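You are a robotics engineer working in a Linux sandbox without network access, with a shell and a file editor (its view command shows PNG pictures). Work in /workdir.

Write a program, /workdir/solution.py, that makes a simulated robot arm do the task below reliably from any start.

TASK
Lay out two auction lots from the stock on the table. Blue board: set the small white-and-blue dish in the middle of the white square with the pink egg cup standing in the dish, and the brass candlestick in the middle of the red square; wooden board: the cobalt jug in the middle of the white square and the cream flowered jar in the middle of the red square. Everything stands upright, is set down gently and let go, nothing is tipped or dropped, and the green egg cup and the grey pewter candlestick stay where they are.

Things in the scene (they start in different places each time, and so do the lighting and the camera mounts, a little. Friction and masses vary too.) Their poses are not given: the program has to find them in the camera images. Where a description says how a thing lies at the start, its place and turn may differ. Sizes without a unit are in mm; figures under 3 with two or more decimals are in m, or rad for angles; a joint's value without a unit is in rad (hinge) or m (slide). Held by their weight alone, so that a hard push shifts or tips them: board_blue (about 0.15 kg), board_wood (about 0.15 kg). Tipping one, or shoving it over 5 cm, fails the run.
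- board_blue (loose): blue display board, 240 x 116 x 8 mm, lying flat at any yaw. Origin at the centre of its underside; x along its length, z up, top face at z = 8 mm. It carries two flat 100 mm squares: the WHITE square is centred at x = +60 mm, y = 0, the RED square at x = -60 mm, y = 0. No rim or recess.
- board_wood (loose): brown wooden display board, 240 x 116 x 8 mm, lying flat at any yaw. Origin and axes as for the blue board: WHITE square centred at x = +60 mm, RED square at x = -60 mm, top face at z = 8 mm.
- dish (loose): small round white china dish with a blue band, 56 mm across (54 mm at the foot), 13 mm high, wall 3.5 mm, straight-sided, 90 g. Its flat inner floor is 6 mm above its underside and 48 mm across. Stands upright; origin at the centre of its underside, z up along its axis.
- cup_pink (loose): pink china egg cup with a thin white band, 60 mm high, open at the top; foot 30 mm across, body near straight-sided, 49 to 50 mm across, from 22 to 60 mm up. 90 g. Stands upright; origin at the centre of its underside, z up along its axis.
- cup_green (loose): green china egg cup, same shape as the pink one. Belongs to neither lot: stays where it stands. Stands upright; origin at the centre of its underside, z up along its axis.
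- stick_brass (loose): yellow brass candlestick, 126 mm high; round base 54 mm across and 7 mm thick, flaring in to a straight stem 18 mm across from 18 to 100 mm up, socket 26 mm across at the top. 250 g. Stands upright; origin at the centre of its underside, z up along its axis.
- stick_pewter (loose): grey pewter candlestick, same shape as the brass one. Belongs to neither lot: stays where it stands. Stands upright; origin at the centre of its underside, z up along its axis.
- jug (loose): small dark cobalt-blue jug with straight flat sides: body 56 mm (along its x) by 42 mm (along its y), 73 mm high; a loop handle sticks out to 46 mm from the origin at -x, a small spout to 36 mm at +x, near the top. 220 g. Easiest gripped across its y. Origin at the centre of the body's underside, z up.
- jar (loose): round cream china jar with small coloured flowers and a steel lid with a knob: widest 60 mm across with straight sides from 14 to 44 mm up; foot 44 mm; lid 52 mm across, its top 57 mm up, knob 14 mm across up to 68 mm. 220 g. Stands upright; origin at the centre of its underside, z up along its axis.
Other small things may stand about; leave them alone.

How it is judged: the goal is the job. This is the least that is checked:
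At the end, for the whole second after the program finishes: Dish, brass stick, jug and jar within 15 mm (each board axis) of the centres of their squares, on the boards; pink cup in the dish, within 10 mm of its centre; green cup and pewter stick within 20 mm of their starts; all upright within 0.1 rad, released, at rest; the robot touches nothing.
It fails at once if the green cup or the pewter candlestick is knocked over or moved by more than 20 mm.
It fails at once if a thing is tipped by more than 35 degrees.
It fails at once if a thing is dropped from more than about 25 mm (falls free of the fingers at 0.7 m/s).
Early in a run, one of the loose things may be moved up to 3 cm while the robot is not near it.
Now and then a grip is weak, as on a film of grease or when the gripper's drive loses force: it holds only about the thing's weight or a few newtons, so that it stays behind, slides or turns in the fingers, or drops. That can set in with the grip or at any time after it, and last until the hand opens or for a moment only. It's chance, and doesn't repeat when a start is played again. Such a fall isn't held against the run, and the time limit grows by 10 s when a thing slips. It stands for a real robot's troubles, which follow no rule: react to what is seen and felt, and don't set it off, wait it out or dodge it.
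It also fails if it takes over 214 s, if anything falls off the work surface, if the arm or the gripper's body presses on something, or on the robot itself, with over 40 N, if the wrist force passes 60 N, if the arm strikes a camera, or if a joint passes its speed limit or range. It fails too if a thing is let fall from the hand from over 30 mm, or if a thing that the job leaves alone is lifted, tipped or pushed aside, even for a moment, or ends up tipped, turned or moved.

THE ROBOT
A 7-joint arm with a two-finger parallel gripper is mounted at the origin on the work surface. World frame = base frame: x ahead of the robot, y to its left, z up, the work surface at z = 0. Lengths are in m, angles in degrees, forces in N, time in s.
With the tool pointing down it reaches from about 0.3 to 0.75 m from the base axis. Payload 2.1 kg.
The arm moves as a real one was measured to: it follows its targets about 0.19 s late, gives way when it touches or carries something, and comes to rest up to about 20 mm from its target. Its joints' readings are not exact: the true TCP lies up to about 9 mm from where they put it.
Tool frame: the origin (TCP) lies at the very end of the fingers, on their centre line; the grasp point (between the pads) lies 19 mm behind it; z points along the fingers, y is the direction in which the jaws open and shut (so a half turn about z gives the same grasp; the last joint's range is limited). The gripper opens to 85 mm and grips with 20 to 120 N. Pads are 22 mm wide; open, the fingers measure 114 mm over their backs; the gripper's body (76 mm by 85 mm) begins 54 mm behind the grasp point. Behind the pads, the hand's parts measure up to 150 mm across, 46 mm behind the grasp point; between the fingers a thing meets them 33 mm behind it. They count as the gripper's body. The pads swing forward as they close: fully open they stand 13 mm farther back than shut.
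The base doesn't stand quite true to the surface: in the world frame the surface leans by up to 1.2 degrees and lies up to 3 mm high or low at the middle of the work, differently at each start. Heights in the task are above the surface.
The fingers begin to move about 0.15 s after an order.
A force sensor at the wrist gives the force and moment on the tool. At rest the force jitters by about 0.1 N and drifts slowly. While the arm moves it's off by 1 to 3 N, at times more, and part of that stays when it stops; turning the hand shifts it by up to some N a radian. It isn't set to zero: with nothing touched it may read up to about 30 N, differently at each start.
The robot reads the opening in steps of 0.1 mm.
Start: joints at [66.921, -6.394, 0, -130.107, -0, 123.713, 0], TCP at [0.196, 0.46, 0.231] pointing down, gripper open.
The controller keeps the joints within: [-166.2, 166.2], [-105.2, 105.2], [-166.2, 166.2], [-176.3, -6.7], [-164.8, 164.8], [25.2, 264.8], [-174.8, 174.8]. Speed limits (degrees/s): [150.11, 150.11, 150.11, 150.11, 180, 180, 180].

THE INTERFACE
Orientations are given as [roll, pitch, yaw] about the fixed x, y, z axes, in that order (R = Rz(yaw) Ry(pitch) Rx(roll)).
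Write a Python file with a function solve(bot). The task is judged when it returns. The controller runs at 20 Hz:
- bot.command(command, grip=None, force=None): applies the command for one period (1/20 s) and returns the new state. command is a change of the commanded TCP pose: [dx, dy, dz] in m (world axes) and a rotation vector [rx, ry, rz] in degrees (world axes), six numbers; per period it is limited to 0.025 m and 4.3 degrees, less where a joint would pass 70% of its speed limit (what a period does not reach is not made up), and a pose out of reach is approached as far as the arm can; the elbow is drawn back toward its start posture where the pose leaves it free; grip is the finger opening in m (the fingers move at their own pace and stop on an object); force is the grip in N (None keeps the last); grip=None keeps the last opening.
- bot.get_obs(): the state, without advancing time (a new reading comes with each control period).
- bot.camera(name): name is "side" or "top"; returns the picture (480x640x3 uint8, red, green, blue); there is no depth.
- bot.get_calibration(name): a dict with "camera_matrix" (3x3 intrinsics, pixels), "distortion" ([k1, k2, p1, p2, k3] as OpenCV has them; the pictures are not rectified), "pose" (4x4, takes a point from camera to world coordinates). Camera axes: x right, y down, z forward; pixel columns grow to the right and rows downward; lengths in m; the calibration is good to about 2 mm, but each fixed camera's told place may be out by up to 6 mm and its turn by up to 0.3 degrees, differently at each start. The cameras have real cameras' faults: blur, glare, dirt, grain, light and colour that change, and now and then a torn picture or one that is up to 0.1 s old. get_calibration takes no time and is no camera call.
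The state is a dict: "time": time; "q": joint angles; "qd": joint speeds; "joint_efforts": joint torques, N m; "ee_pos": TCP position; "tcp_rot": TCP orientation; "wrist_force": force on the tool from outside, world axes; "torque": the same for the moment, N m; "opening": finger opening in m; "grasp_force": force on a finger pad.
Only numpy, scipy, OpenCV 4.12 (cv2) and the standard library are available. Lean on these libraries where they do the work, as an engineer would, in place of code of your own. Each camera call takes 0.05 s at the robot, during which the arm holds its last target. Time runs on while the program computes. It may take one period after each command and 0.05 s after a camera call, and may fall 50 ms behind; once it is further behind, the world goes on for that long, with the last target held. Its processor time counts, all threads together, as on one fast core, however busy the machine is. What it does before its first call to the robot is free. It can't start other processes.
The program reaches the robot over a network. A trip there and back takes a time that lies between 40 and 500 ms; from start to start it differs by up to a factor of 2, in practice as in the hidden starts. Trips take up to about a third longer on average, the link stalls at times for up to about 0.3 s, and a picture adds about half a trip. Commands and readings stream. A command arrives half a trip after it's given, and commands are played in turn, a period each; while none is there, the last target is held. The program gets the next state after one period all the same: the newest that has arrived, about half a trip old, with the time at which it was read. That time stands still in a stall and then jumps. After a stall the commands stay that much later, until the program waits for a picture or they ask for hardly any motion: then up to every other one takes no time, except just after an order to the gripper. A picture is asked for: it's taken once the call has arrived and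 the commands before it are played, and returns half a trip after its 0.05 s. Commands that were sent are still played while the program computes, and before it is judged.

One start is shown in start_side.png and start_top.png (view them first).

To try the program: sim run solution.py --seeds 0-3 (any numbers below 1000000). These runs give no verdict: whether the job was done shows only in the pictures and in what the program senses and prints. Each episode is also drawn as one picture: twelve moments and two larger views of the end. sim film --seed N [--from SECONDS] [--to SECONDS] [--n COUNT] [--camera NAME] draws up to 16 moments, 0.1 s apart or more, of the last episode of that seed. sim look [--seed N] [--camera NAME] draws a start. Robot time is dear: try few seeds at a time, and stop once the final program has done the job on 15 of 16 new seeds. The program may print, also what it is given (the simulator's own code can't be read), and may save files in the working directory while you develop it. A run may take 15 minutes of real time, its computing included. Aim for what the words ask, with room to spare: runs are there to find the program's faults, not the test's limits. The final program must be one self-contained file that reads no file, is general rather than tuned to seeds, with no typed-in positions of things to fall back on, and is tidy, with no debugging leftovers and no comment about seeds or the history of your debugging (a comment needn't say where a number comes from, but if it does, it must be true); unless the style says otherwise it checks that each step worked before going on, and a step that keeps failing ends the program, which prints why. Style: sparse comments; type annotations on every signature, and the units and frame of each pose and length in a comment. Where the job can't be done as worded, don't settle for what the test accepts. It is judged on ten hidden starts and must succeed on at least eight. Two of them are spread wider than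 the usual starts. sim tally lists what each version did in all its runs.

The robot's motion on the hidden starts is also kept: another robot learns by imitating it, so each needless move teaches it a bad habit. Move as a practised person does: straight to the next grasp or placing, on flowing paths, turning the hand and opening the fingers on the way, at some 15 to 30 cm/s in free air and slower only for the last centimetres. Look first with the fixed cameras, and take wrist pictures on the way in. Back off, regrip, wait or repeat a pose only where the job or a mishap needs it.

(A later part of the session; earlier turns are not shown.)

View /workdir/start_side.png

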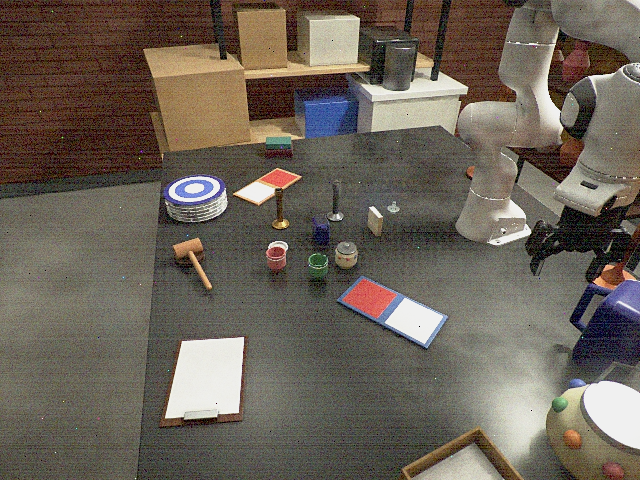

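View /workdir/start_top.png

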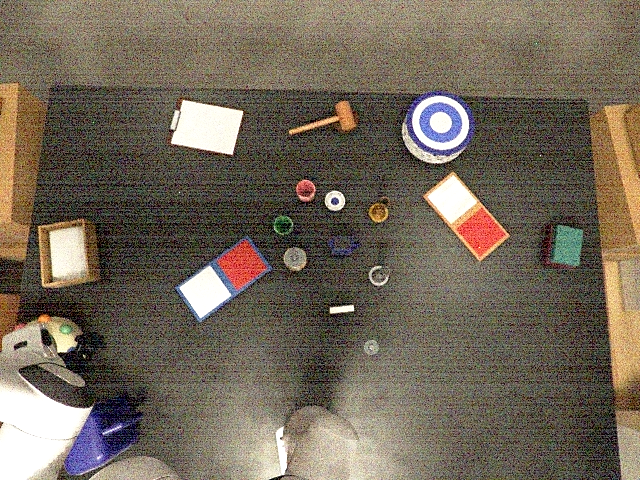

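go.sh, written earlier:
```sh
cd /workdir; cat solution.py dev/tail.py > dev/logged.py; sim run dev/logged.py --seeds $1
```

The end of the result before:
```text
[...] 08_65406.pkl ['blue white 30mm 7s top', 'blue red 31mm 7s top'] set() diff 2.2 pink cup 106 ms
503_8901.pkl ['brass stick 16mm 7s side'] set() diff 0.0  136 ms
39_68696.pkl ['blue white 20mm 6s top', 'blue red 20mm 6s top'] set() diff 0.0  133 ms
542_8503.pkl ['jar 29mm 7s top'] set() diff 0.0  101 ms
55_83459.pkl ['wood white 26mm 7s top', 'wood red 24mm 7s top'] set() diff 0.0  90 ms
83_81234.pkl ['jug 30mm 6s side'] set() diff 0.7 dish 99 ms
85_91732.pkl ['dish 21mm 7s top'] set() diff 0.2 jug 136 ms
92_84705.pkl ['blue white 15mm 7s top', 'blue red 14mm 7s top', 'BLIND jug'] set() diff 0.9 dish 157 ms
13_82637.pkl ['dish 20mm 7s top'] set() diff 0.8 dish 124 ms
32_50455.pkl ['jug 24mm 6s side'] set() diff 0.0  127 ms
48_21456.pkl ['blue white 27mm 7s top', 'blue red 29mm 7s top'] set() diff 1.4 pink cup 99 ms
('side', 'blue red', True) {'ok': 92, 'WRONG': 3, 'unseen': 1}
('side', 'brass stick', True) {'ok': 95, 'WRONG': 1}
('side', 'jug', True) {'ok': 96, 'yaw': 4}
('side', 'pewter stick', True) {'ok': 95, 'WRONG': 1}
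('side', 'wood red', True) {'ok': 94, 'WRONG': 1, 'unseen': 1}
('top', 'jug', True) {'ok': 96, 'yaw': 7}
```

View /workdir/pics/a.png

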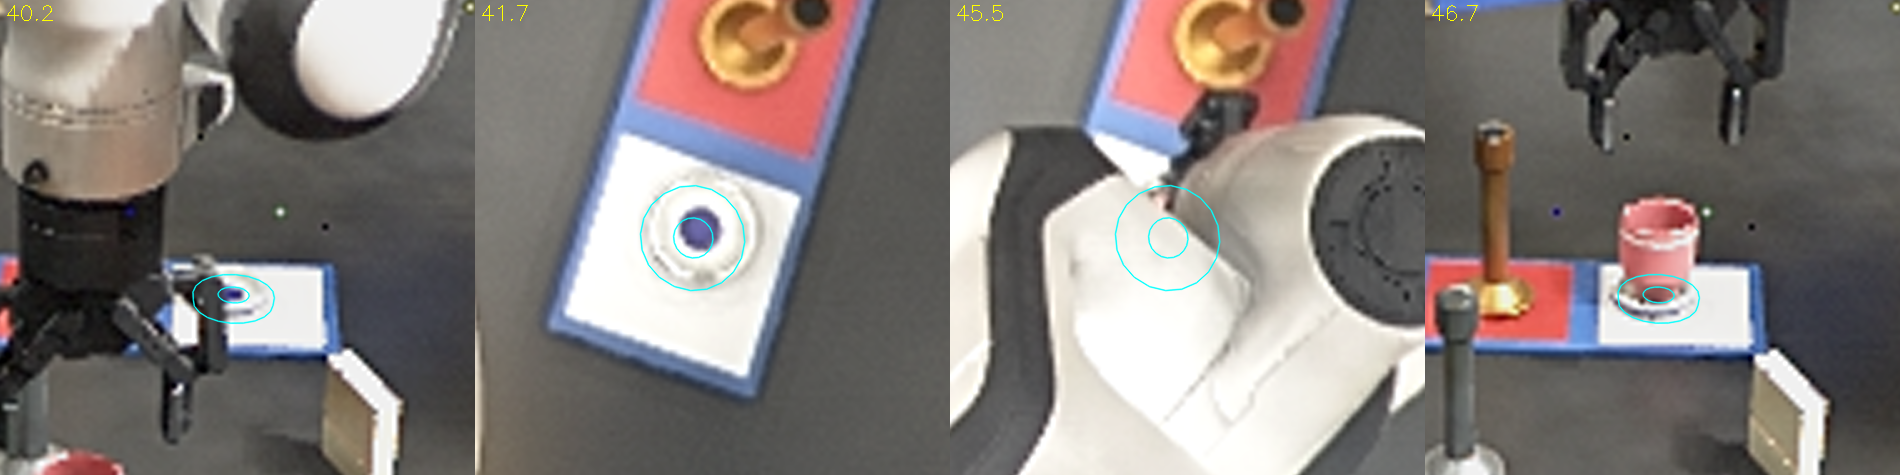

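```bash
cd /workdir && cat -n solution.py | sed -n 1,520p
```

```bash
cd /workdir && cat -n solution.py | sed -n 520,800p
```

```bash
cd /workdir && cat -n solution.py | sed -n '800,$p'; cat dev/ed.py dev/go.sh
```

```text
     1	"""Lay out two auction lots.
     2	
     3	Things, and two marks on the wrist, are found by matching the edges of rendered models. One Kalman
     4	filter ties cameras, table, joint readings and things together. Unless a comment says otherwise,
     5	lengths are in m, angles in rad, `xy` and `yaw` are in the world (base) frame, and `q` holds joint readings.
     6	The tool frame has its origin at the TCP, z along the fingers and y across the jaws.
     7	"""
     8	from __future__ import annotations
     9	
    10	from typing import Any, Callable, Iterable, NamedTuple, Sequence
    11	
    12	import cv2
    13	import numpy as np
    14	from scipy.optimize import linear_sum_assignment
    15	from scipy.spatial.transform import Rotation
    16	
    17	cv2.setNumThreads(1)
    18	
    19	Array = np.ndarray
    20	Colour = tuple[int, int, int]
    21	Part = tuple[Array, Colour]  # convex solid: corners (m, frame of its owner) and RGB
    22	Patch = tuple[Array, Colour]  # convex outline (px) and RGB
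    23	
    24	
    25	class Failure(Exception):
    26	    """The job cannot go on."""
    27	
    28	
    29	# ---------------------------------------------------------------- shapes
    30	
    31	def lathe(colour: Colour, *profile: tuple[float, float]) -> Part:
    32	    """Solid of revolution from (radius, height) in mm, own frame."""
    33	    a = np.linspace(0, 2 * np.pi, 20, endpoint=False)
    34	    return np.vstack([np.c_[r * np.cos(a), r * np.sin(a), 0 * a + z] for r, z in profile]) / 1000, colour
    35	
    36	
    37	def box(colour: Colour, xs: Sequence[float], ys: Sequence[float], zs: Sequence[float]) -> Part:
    38	    """Box from its extents in mm, own frame."""
    39	    return np.array([(x, y, z) for x in xs for y in ys for z in zs], float) / 1000, colour
    40	
    41	
    42	def egg_cup(outside: Colour, inside: Colour) -> list[Part]:
    43	    return [lathe(outside, (15, 0), (14, 12)), lathe(outside, (15, 12), (24.5, 22), (25, 48)),
    44	            lathe(WHITE, (25.5, 48), (25.5, 50.5)), lathe(outside, (25, 51), (25, 60)), lathe(inside, (21, 60))]
    45	
    46	
    47	def candlestick(base: Colour, flare: Colour, stem: Colour) -> list[Part]:
    48	    return [lathe(base, (27, 0), (26, 7)), lathe(flare, (19, 7), (9, 18)), lathe(stem, (9, 18), (9, 100)),
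    49	            lathe(stem, (13, 104), (13, 126)), lathe(flare, (13, 126)), lathe((50, 45, 40), (9, 126))]
    50	
    51	
    52	def half_board(frame: Colour, square: Colour) -> list[Part]:
    53	    return [box(frame, (-60, 60), (-58, 58), (0, 8)), box(square, (-50, 50), (-50, 50), (8,))]
    54	
    55	
    56	TABLE, BLACK, WHITE, RED = (78, 78, 76), (35, 35, 37), (238, 236, 232), (220, 60, 60)
    57	BLUE, WOOD, COBALT = (65, 105, 185), (200, 130, 80), (45, 42, 130)
    58	SHAPES = {  # mm, own frame; parts are listed in the order they are painted
    59	    "blue white": half_board(BLUE, WHITE), "blue red": half_board(BLUE, RED),
    60	    "wood white": half_board(WOOD, WHITE), "wood red": half_board(WOOD, RED),
    61	    "dish": [lathe((190, 188, 185), (27, 0), (27.5, 6)), lathe((80, 75, 150), (28, 6), (28, 9)),
    62	             lathe(WHITE, (28, 10), (28, 13)), lathe((70, 65, 165), (10.5, 6))],
    63	    "pink cup": egg_cup((215, 105, 115), (165, 50, 60)),
    64	    "green cup": egg_cup((80, 160, 95), (30, 100, 45)),
    65	    "brass stick": candlestick((220, 165, 65), (175, 120, 40), (135, 92, 35)),
    66	    "pewter stick": candlestick((180, 180, 180), (125, 125, 125), (92, 92, 92)),
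    67	    "jug": [box(COBALT, (-46, -28), (-5, 5), (23, 55)), box(COBALT, (28, 36), (-8, 8), (57, 68)),
    68	            box(COBALT, (-28, 28), (-15, 15), (1, 67)), box(COBALT, (-22, 22), (-21, 21), (1, 67)),
    69	            box((75, 75, 88), (-24, 24), (-18.5, 18.5), (73,))],
    70	    "jar": [lathe((215, 200, 165), (22, 0), (30, 14), (30, 44), (26, 52)),
    71	            lathe((150, 150, 150), (26, 53), (26, 56)), lathe((185, 185, 185), (7, 58), (7, 68))],
    72	}
    73	NAMES = list(SHAPES)
    74	SQUARES, STOCK = NAMES[:4], NAMES[4:]
    75	HEIGHT = {n: max(p[:, 2].max() for p, _ in s) for n, s in SHAPES.items()}  # m, own frame
    76	BOARD, DISH_FLOOR = 0.008, 0.006  # m above their undersides
    77	
    78	
    79	def pose(position: Sequence[float], rotvec: Sequence[float] = (0, 0, 0)) -> Array:
    80	    """4x4 pose from a position (m) and a rotation vector (rad), both in the parent frame."""
    81	    t = np.eye(4)
    82	    t[:3, :3], t[:3, 3] = cv2.Rodrigues(np.array(rotvec, float))[0], position
    83	    return t
    84	
    85	
    86	def placed(parts: Iterable[Part], t: Array) -> list[Part]:
    87	    """The parts in the parent frame of the pose `t`."""
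    88	    return [(p @ t[:3, :3].T + t[:3, 3], c) for p, c in parts]
    89	
    90	
    91	# ---------------------------------------------------------------- robot geometry
    92	
    93	# Each joint's frame in the one before it, from a (m), d (m) and alpha (degrees).
    94	LINKS = [pose((a, 0, 0), (np.radians(alpha), 0, 0)) @ pose((0, 0, d)) for a, d, alpha in (
    95	    (0, .333, 0), (0, 0, -90), (0, .316, 90), (.0825, 0, 90), (-.0825, .384, -90), (0, 0, 90), (.088, 0, 90))]
    96	TOOL = pose((0, 0, 0.2804))  # TCP in the frame of joint 7
    97	# The dark disc on top of the wrist, in the frame of joint 6.
    98	CAP = pose((0.0876, 0.0683, 0.002), (0, 0, -0.26)) @ pose((0, 0, 0), (-np.pi / 2, 0, 0))
    99	CAP_SHAPE = [lathe(WHITE, (70, 0)), lathe((85, 85, 85), (34, 0))]
   100	COLLAR = pose((0, 0, -0.1734))  # where the white wrist meets the black gripper, tool frame
   101	
   102	
   103	def frames(q: Array) -> list[Array]:
   104	    """World poses of the seven joint frames and of the tool."""
   105	    out = [np.eye(4)]
   106	    for link, angle in zip(LINKS, q):
   107	        out.append(out[-1] @ link @ pose((0, 0, 0), (0, 0, angle)))
   108	    return out[1:] + [out[-1] @ TOOL]
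   109	
   110	
   111	def tip_setback(opening: float) -> float:
   112	    """How far the finger tips stand behind the TCP (m, tool z)."""
   113	    return 0.0572 - float(np.sqrt(0.0575 ** 2 - (opening / 2 - 0.0057) ** 2))
   114	
   115	
   116	def finger_parts(opening: float) -> list[Part]:
   117	    """Pads and linkages, tool frame."""
   118	    y, z, parts = 500 * opening, -1000 * tip_setback(opening), []
   119	    # Bars: two ends (y, z), half width along x and half thickness, all in mm.
   120	    bars = [((y + 4, z - 2), (y + 7, z - 42), 11, 4), ((y + 7, z - 43), (y + 25, z - 51), 13, 6),
   121	            ((y + 7, z - 45), (13, -102), 18, 5), ((y + 25, z - 51), (58 + y / 10, -88 + 1.8 * z), 12, 6),
   122	            ((58 + y / 10, -88 + 1.8 * z), (30, -108), 8, 6)]
   123	    for side in (-1, 1):
   124	        for a, b, half, r in bars:
   125	            ends = [box(BLACK, (-half, half), (side * (u - r), side * (u + r)), (v - r / 2, v + r / 2))[0]
   126	                    for u, v in (a, b)]
   127	            parts.append((np.vstack(ends), BLACK))
   128	    return parts
   129	
   130	
   131	def hand_parts(opening: float) -> list[Part]:
   132	    """Fingers, gripper body and the white wrist above it, tool frame."""
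   133	    return finger_parts(opening) + [lathe(BLACK, (35, -128), (28, -105), (16, -90)),
   134	                                    lathe(BLACK, (37.5, -173), (37.5, -128)), lathe(WHITE, (43, -260), (43, -179))]
   135	
   136	
   137	def arm_parts(f: list[Array]) -> list[Part]:
   138	    """Generous bounds of the links down to the wrist's grip, world frame."""
   139	    ball = lathe(WHITE, (600, -900), (1050, -300), (1050, 300), (600, 900))[0][::3]
   140	    o = [t[:3, 3] for t in f]
   141	    # Spans: two ends and a radius, in m.
   142	    fork = o[5] - 0.075 * f[5][:3, 2]
   143	    spans = [(o[1], o[2], .08), (o[2], o[3], .095), (o[3], (o[3] + o[4]) / 2, .075), ((o[3] + o[4]) / 2, fork, .06),
   144	             (fork, o[5] + 0.02 * f[5][:3, 2], .058), (o[5], o[6], .05),
   145	             (o[6] - 0.05 * f[6][:3, 2], o[6] + 0.02 * f[6][:3, 2], .05)]
   146	    grip = placed([box(WHITE, (25, 92), (-32, 32), (-218, -176))], f[7] @ pose((0, 0, 0), (0, 0, np.pi / 4)))
   147	    return [(np.vstack([a + r * ball, b + r * ball]), WHITE) for a, b, r in spans] + grip
   148	
   149	
   150	# ---------------------------------------------------------------- pictures
   151	
   152	OPPONENT = np.array([[.3, .5, .2], [.9, -.9, 0], [.4, .4, -.8]], np.float32)
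   153	FINE = 4  # models are painted this many times finer than the picture
   154	
   155	
   156	def edges(image: Array, floor: float | None = None) -> Array:
   157	    """Colour gradients that saturate above `floor`, then their unsigned direction: 8 channels."""
   158	    smooth = cv2.GaussianBlur(cv2.transform(image.astype(np.float32), OPPONENT), (3, 3), 0.65)
   159	    gx, gy = cv2.Sobel(smooth, -1, 1, 0, scale=1 / 8), cv2.Sobel(smooth, -1, 0, 1, scale=1 / 8)
   160	    xx, yy, xy = (cv2.transform(a * b, np.ones((1, 3))) for a, b in ((gx, gx), (gy, gy), (gx, gy)))
   161	    if floor is None:
   162	        floor = float(np.hypot(7, 2.5 * np.sqrt(np.median((xx + yy)[::4, ::4]))))
   163	    energy = xx + yy + floor ** 2
   164	    norm = cv2.merge([1 / np.sqrt(energy)] * 3)
   165	    return cv2.merge([gx * norm, gy * norm, 0.8 * (xx - yy) / energy, 1.6 * xy / energy])
   166	
   167	
   168	def paint(canvas: Array, patches: Iterable[Patch], corner: Array) -> Array:
   169	    for outline, colour in patches:
   170	        cv2.fillConvexPoly(canvas, np.int32(((outline - corner + 0.5) * FINE - 0.5) * 16), colour, shift=4)
   171	    return canvas
   172	
   173	
   174	class Match(NamedTuple):
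   175	    score: float
   176	    shift: Array  # px, from where the model was drawn
   177	    visible: float  # share of the model's edges that is not hidden
   178	
   179	
   180	class Picture:
   181	    def __init__(self, camera: str, image: Array) -> None:
   182	        self.camera, self.image, self.edges = camera, image, edges(image)
   183	
   184	    def window(self, lo: Array, hi: Array) -> Array:
   185	        """The edges between two corners (px), blank outside the picture."""
   186	        out = np.zeros((*(hi - lo)[::-1], 8), np.float32)
   187	        a, b = np.maximum(lo, 0), np.minimum(hi, self.image.shape[1::-1])
   188	        if (a < b).all():
   189	            out[a[1] - lo[1]:b[1] - lo[1], a[0] - lo[0]:b[0] - lo[0]] = self.edges[a[1]:b[1], a[0]:b[0]]
   190	        return out
   191	
   192	    def scores(self, model: list[Patch], reach: int, behind: Sequence[Patch] = (), front: Sequence[Patch] = (),
   193	               rim: bool = True, earlier: Picture | None = None) -> tuple[Array, float]:
   194	        """Agreement for each shift up to `reach` px, and the visible share.
   195	
   196	        Without `rim`, patch 0 is only a backdrop. With `earlier`, that picture stands in for the painted model.
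   197	        """
   198	        points = np.vstack([outline for outline, _ in model[0 if rim else 1:]])
   199	        lo, hi = np.floor(points.min(0)).astype(int) - 3, np.ceil(points.max(0)).astype(int) + 4
   200	        w, h = hi - lo
   201	
   202	        def cover(patches: Sequence[Patch], size: int) -> Array:
   203	            mask = paint(np.zeros((h * FINE, w * FINE), np.uint8), [(o, (1, 1, 1)) for o, _ in patches], lo)
   204	            return cv2.dilate(mask[FINE // 2::FINE, FINE // 2::FINE], np.ones((size, size)))
   205	
   206	        if earlier:
   207	            template, own = earlier.window(lo, hi), cover(model, 3)
   208	        else:
   209	            canvas = cv2.merge([np.full((h * FINE, w * FINE), level, np.uint8) for level in TABLE])
   210	            painted = cv2.resize(paint(canvas, [*behind, *model], lo), (w, h), interpolation=cv2.INTER_AREA)
   211	            template, own = edges(painted, 14), cover(model, 5)
   212	        energy = np.einsum("ijk,ijk->ij", template, template) * own
   213	        mask = own * (1 - cover(front, 3))
   214	        seen = float((energy * mask).sum())
   215	        if seen < 10:
   216	            return np.zeros((2 * reach + 1, 2 * reach + 1), np.float32), 0.0
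   217	        agreement = cv2.matchTemplate(self.window(lo - reach, hi + reach), template * mask[..., None], cv2.TM_CCORR)
   218	        return agreement / seen, seen / float(energy.sum())
   219	
   220	    def match(self, model: list[Patch], reach: int, behind: Sequence[Patch] = (), front: Sequence[Patch] = (),
   221	              rim: bool = True, earlier: Picture | None = None) -> Match:
   222	        """The best shift up to `reach` px."""
   223	        s, visible = self.scores(model, reach, behind, front, rim, earlier)
   224	        _, best, _, (u, v) = cv2.minMaxLoc(s)
   225	        if min(u, v) == 0 or max(u, v) == 2 * reach:
   226	            return Match(0.0, np.zeros(2), visible)
   227	        fine = [vertex(*s[v, u - 1:u + 2]), vertex(*s[v - 1:v + 2, u])]
   228	        return Match(best, np.array([u, v]) - reach + fine, visible)
   229	
   230	
   231	def vertex(a: float, b: float, c: float) -> float:
   232	    """Where the parabola through three samples peaks, in steps from the middle one."""
   233	    return (c - a) / (2 * (2 * b - a - c) + 1e-9)
   234	
   235	
   236	def peaks(values: Array, count: int, spacing: int) -> list[tuple[int, int]]:
   237	    """The highest separate maxima as (column, row)."""
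   238	    values, out = values.copy(), []
   239	    for _ in range(count):
   240	        out.append(cv2.minMaxLoc(values)[3])
   241	        cv2.circle(values, out[-1], spacing, -1e6, -1)
   242	    return out
   243	
   244	
   245	# ---------------------------------------------------------------- what is known of the scene
   246	
   247	# Filter state: camera shifts (m) and turns, table height and slopes, joint offsets,
   248	# the held thing's x and z in the tool frame, and each thing's world x and y.
   249	CAMERA = {"top": [0, 1, 2, 3, 4, 5], "side": [6, 7, 8, 9, 10, 11]}
   250	SURFACE, JOINTS, HOLD = [12, 13, 14], list(range(15, 22)), [22, 23]
   251	SPOT = {name: [24 + 2 * i, 25 + 2 * i] for i, name in enumerate(NAMES)}
   252	PRIOR = np.r_[([.0035] * 3 + [.003] * 3) * 2, .002, .011, .011, [.004] * 7, .01, .01, [.03] * 2 * len(NAMES)]
   253	MIDDLE = np.array([0.53, 0.0])  # middle of the arm's reach: m, world frame
   254	REACH = (0.28, 0.82)  # m from the base axis
   255	
   256	
   257	def linearised(f: Callable[[Array], Array], x: Array, used: list[int]) -> tuple[Array, Array]:
   258	    value = f(x)
   259	    slope = np.zeros((len(value), len(x)))
   260	    for i in used:
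   261	        nudged = x.copy()
   262	        nudged[i] += 1e-5
   263	        slope[:, i] = (f(nudged) - value) / 1e-5
   264	    return value, slope
   265	
   266	
   267	def within_reach(xy: Array) -> Array:
   268	    r = np.linalg.norm(xy, axis=-1)
   269	    return (r > REACH[0]) & (r < REACH[1]) & (xy[..., 0] > 0.15)
< truncated lines 270-292 >
... t[:3, 3]) @ t[:3, :3]
   293	        return cv2.projectPoints(local, np.zeros(3), np.zeros(3), c["camera_matrix"], c["distortion"])[0][:, 0]
   294	
   295	    def unproject(self, camera: str, pixels: Array, height: float) -> Array:
   296	        """Px to world x, y at a height above the table."""
   297	        t, c = self.camera(camera, self.x), self.calibration[camera]
   298	        rays = cv2.undistortPoints(np.float64(pixels).reshape(-1, 1, 2), c["camera_matrix"], c["distortion"])[:, 0]
   299	        rays = np.c_[rays, np.ones(len(rays))] @ t[:3, :3].T
   300	        normal = np.r_[-self.x[SURFACE[1:]], 1]
   301	        along = (self.table(t[:2, 3], self.x) + height - t[2, 3]) / (rays @ normal)
   302	        return t[:2, 3] + rays[:, :2] * along[:, None]
   303	
   304	    def patches(self, camera: str, parts: Sequence[Part]) -> list[Patch]:
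   305	        pixels = np.float32(self.project(camera, np.vstack([p for p, _ in parts]), self.x))
   306	        pieces = np.split(pixels, np.cumsum([len(p) for p, _ in parts])[:-1])
   307	        return [(cv2.convexHull(piece)[:, 0], colour) for piece, (_, colour) in zip(pieces, parts)]
   308	
   309	    def table(self, xy: Array, x: Array) -> float:
   310	        """World z of the table."""
   311	        return float(x[SURFACE[0]] + x[SURFACE[1:]] @ (xy - MIDDLE))
   312	
   313	    def support(self, name: str, xy: Array) -> float:
   314	        """Height above the table of what the thing would stand on at a world x, y."""
   315	        if name in SQUARES:
   316	            return 0.0
   317	        if name == "pink cup" and "dish" in self.standing and np.linalg.norm(xy - self.xy("dish")) < 0.02:
   318	            return self.support("dish", self.xy("dish")) + DISH_FLOOR
   319	        overhang = 0.024 if name == "dish" else 0.001  # a dish may lean on a board's edge
   320	        gap = [np.linalg.norm(np.maximum(abs(self.offset(s, xy)) - 0.06, 0)) for s in SQUARES if s in self.standing]
   321	        return BOARD if min(gap, default=1) < overhang else 0.0
   322	
   323	    def offset(self, name: str, xy: Array) -> Array:
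   324	        """World x, y in a thing's own frame."""
   325	        c, s = np.cos(self.yaw[name]), np.sin(self.yaw[name])
   326	        return np.array([[c, s], [-s, c]]) @ (xy - self.xy(name))
   327	
   328	    def base(self, name: str, xy: Array | None = None) -> Array:
   329	        """World position of the thing's underside, where it stands or at `xy`."""
   330	        xy = self.xy(name) if xy is None else xy
   331	        return np.r_[xy, self.table(xy, self.x) + self.support(name, xy)]
   332	
   333	    def drawn(self, camera: str, name: str, xy: Array | None = None, yaw: float | None = None) -> list[Patch]:
   334	        """The thing in px, as it stands or at a world x, y and yaw."""
   335	        t = pose(self.base(name, xy), (0, 0, self.yaw[name] if yaw is None else yaw))
   336	        return self.patches(camera, placed(SHAPES[name], t))
   337	
   338	    def links(self, q: Array, x: Array) -> list[Array]:
   339	        """True world poses of the joints and the tool."""
   340	        return frames(q + x[JOINTS])
   341	
   342	    def fuse(self, f: Callable[[Array], Array], used: list[int], measured: Array, sigma: float, gate: float) -> bool:
   343	        """Kalman update, unless the reading is over `gate` standard deviations off."""
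   344	        value, h = linearised(f, self.x, used)
   345	        inverse = np.linalg.inv(h @ self.cov @ h.T + sigma ** 2 * np.eye(len(value)))
   346	        miss = measured - value
   347	        if miss @ inverse @ miss > gate ** 2:
   348	            return False
   349	        gain = self.cov @ h.T @ inverse
   350	        self.x = self.x + gain @ miss
   351	        self.cov = self.cov - gain @ h @ self.cov
   352	        self.cov = (self.cov + self.cov.T) / 2
   353	        return True
   354	
   355	    def assign(self, slots: list[int], f: Callable[[Array], Array], used: list[int], sigma: float) -> None:
   356	        """Replace part of the state by a function of the state."""
   357	        value, slope = linearised(f, self.x, used)
   358	        step = np.eye(len(self.x))
   359	        step[slots], self.x[slots] = slope, value
   360	        self.cov = step @ self.cov @ step.T
   361	        self.cov[slots, slots] += sigma ** 2
   362	
   363	    def put(self, name: str, xy: Array) -> None:
   364	        """Start over with a thing that is somewhere near a world x, y."""
   365	        self.assign(SPOT[name], lambda x: xy, [], 0.03)
   366	        if name not in self.standing:
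   367	            self.standing.append(name)
   368	
   369	    def drag_other_half(self, name: str, yaw: float) -> None:
   370	        """A square has moved, and its board now has this world yaw."""
   371	        i = SQUARES.index(name)
   372	        other, xy = SQUARES[i ^ 1], self.xy(name) + (0.12 if i % 2 else -0.12) * np.array([np.cos(yaw), np.sin(yaw)])
   373	        if np.linalg.norm(xy - self.xy(other)) > 0.008:
   374	            self.put(other, xy)
   375	            self.yaw[other] = yaw
   376	
   377	    def align_boards(self) -> None:
   378	        for white, red in (SQUARES[:2], SQUARES[2:]):
   379	            dx, dy = self.xy(white) - self.xy(red)
   380	            if abs(np.hypot(dx, dy) - 0.12) < 0.006:
   381	                self.yaw[white] = self.yaw[red] = float(np.arctan2(dy, dx))
   382	
   383	    # ---- finding things anywhere
   384	
   385	    def rate(self, pictures: Sequence[Picture], name: str, xy: Array, yaw: float) -> tuple[float, Array]:
   386	        """How well the thing fits near a world x, y in the top and side pictures, and where."""
   387	        top = pictures[0].match(self.drawn("top", name, xy, yaw), 13 if name == "jug" else 7)
   388	        centre = self.base(name, xy) + (0, 0, HEIGHT[name] / 2)
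   389	        xy = self.unproject("top", self.project("top", centre, self.x) + top.shift,
   390	                            self.support(name, xy) + HEIGHT[name] / 2)[0]
   391	        side = pictures[1].scores(self.drawn("side", name, xy, yaw), 3)[0].max()
   392	        return top.score + 0.7 * float(side), xy
   393	
   394	    def find_boards(self, top: Picture) -> None:
   395	        redness = cv2.transform(np.float32(top.image), np.array([[1, -1.8, 0.8]]))
   396	        redness -= np.median(redness)
   397	        options = []
   398	        for u, v in peaks(cv2.blur(redness, (25, 25)) * self.workspace(), 5, 35):
   399	            mask = np.zeros((redness.shape[0] + 2, redness.shape[1] + 2), np.uint8)
   400	            level = np.median(redness[max(v - 8, 0):v + 8, max(u - 8, 0):u + 8])
   401	            red = np.uint8(cv2.GaussianBlur(redness, (0, 0), 1.2) > 0.6 * level)
   402	            red[v, u] = 1
   403	            cv2.floodFill(red, mask, (u, v), 2)
   404	            centre, _, angle = cv2.minAreaRect(np.float32(self.unproject("top", np.argwhere(red == 2)[:, ::-1], BOARD)))
   405	            for yaw in np.radians(angle + np.arange(0, 360, 90)):
   406	                spots = np.array(centre) + np.outer((0.12, 0), (np.cos(yaw), np.sin(yaw)))
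   407	                for names in (SQUARES[:2], SQUARES[2:]) if within_reach(spots).all() else ():
   408	                    halves = [self.drawn("top", n, xy, yaw) for n, xy in zip(names, spots)]
   409	                    options.append((top.match(halves[0] + halves[1], 5).score, names, spots, yaw))
   410	        pairs = [(a, b) for a in options for b in options
   411	                 if a[1] == SQUARES[:2] and b[1] == SQUARES[2:] and np.linalg.norm(a[2][1] - b[2][1]) > 0.1]
   412	        best = max(pairs, key=lambda p: p[0][0] + p[1][0], default=())
   413	        if not best or min(b[0] for b in best) < 0.25:
   414	            return
   415	        for _, names, spots, yaw in best:
   416	            for name, xy in zip(names, spots):
   417	                self.put(name, xy)
   418	                self.yaw[name] = yaw
   419	
   420	    def workspace(self) -> Array:
   421	        """Mask of the top picture's pixels that show the table within reach."""
   422	        grid = np.stack(np.meshgrid(np.arange(4, 640, 8), np.arange(4, 480, 8)), -1)
   423	        mask = within_reach(self.unproject("top", grid, 0.03)).reshape(grid.shape[:2])
   424	        return cv2.resize(np.uint8(mask), (640, 480), interpolation=cv2.INTER_NEAREST)
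   425	
   426	    def sites(self, pictures: Sequence[Picture], name: str) -> Array:
   427	        """World x, y of the likeliest places: by colour for the dark jug, by outline for the rest."""
   428	        height = HEIGHT[name] / 2
   429	        if name == "jug":
   430	            grid = np.mgrid[0.15:0.82:0.005, -0.7:0.7:0.005].transpose(1, 2, 0)
   431	            points, votes = np.dstack([grid, np.full(grid.shape[:2], height)]), []
   432	            for picture in pictures:
   433	                blue = cv2.transform(np.float32(picture.image), np.array([[-0.2, -0.8, 1]]))
   434	                level = float(np.median(blue))
   435	                for square in SQUARES[:2]:
   436	                    cv2.fillConvexPoly(blue, np.int32(np.round(self.drawn(picture.camera, square)[0][0])), level)
   437	                blue = np.maximum(blue, level - 10)
   438	                blob = cv2.blur(blue, (17, 17)) - cv2.blur(blue, (51, 51))
   439	                pixels = np.float32(self.project(picture.camera, points, self.x)).reshape(grid.shape)
   440	                votes.append(np.sqrt(np.maximum(cv2.remap(blob, pixels, None, cv2.INTER_LINEAR), 0) + 2))
   441	            return np.array([grid[v, u] for u, v in peaks(np.prod(votes, 0) * within_reach(grid), 3, 10)])
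   442	        reach = 170
   443	        scores = pictures[0].scores(self.drawn("top", name, MIDDLE), reach)[0]
   444	        origin = self.project("top", self.base(name, MIDDLE) + (0, 0, height), self.x)[0]
   445	        inside = cv2.getRectSubPix(self.workspace(), scores.shape, tuple(np.round(origin)))
   446	        return self.unproject("top", origin + np.array(peaks(scores * inside, 6, 12)) - reach, height)
   447	
   448	    def find_stock(self, pictures: Sequence[Picture], names: Sequence[str], least: float) -> None:
   449	        """Share out the likely places among the named things so that they fit best together."""
   450	        sites, fits = [], {}
   451	        for row, name in enumerate(names):
   452	            taken = [self.xy(n) for n in self.standing if n in STOCK and (n, name) != ("dish", "pink cup")]
   453	            yaws = np.radians(np.arange(0, 360, 20)) if name == "jug" else [0.0]
   454	            for guess in self.sites(pictures, name):
   455	                score, xy, yaw = max(((*self.rate(pictures, name, guess, a), a) for a in yaws), key=lambda fit: fit[0])
   456	                if score < least or any(np.linalg.norm(xy - other) < 0.03 for other in [*taken, *self.clutter]):
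   457	                    continue
   458	                column = next((i for i, site in enumerate(sites) if np.linalg.norm(xy - site) < 0.04), len(sites))
   459	                if column == len(sites):
   460	                    sites.append(xy)
   461	                if score > fits.get((row, column), (0,))[0]:
   462	                    fits[row, column] = score, xy, yaw
   463	        table = np.zeros((len(names), len(sites)))
   464	        for cell, fit in fits.items():
   465	            table[cell] = fit[0]
   466	        for row, column in zip(*linear_sum_assignment(table, maximize=True)):
   467	            if table[row, column]:
   468	                _, xy, self.yaw[names[row]] = fits[row, column]
   469	                self.put(names[row], xy)
   470	
   471	    def find_clutter(self, top: Picture) -> None:
   472	        """Sharp-edged bright spots within reach that are none of the known things."""
   473	        grey = cv2.GaussianBlur(top.image.max(2), (0, 0), 1.0)
   474	        found = (cv2.morphologyEx(grey, cv2.MORPH_TOPHAT, np.ones((9, 9))) > 25) | (cv2.Canny(grey, 110, 160) > 0)
   475	        known = np.zeros_like(grey)
   476	        for name in self.standing:
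   477	            for outline, _ in self.drawn("top", name):
   478	                cv2.fillConvexPoly(known, np.int32(outline), 1)
   479	        found &= (cv2.dilate(known, np.ones((11, 11))) == 0) & (self.workspace() > 0)
   480	        found &= grey > cv2.medianBlur(grey, 51).astype(int) + 15
   481	        if found.any():
   482	            cells = np.round(self.unproject("top", np.argwhere(found)[:, ::-1], 0.03) / 0.015)
   483	            cells, counts = np.unique(cells, axis=0, return_counts=True)
   484	            self.clutter = cells[counts >= 5] * 0.015
   485	
   486	    # ---- following what is known
   487	
   488	    def see_wrist(self, picture: Picture, q: Array, opening: float) -> bool:
   489	        """Calibrate on the wrist's dark cap from above, or on the gripper from the side."""
   490	        camera, f = picture.camera, self.links(q, self.x)
   491	        if camera == "top":
   492	            index, mark = 5, CAP
   493	            match = picture.match(self.patches(camera, placed(CAP_SHAPE, f[5] @ CAP)), 14, rim=False)
   494	        else:
   495	            index, mark = 7, COLLAR
   496	            match = picture.match(self.patches(camera, placed(hand_parts(opening), f[7])), 10,
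   497	                                  front=self.patches(camera, arm_parts(f)))
   498	
   499	        def pixel(x: Array) -> Array:
   500	            return self.project(camera, (self.links(q, x)[index] @ mark)[:3, 3], x)[0]
   501	
   502	        return match.score > 0.25 and match.visible > 0.3 and self.fuse(
   503	            pixel, CAMERA[camera] + JOINTS, pixel(self.x) + match.shift, 0.6, 4.5)
   504	
   505	    def see_things(self, picture: Picture, q: Array, opening: float, names: Iterable[str], reach: int = 19,
   506	                   least: float = 0.25) -> set[str]:
   507	        """Update the named things that the picture shows, and return them."""
   508	        camera, f = picture.camera, self.links(q, self.x)
   509	        eye = self.camera(camera, self.x)[:2, 3]
   510	        robot = arm_parts(f) + placed(hand_parts(opening), f[7])
   511	        robot_patches = self.patches(camera, robot)
   512	        drawings = {n: self.drawn(camera, n) for n in self.standing}
   513	        seen = set()
   514	        for name in [n for n in names if n in self.standing]:
   515	            distance = np.linalg.norm(self.xy(name) - eye)
   516	            front = [patch for patch, (corners, _) in zip(robot_patches, robot) if camera == "top" or name in SQUARES
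   517	                     or np.linalg.norm(corners.mean(0)[:2] - eye) < distance + 0.02]
   518	            behind = [p for n in SQUARES if n in drawings and n != name for p in drawings[n]]
   519	            for other in STOCK:
   520	                if other in drawings and other != name:
```

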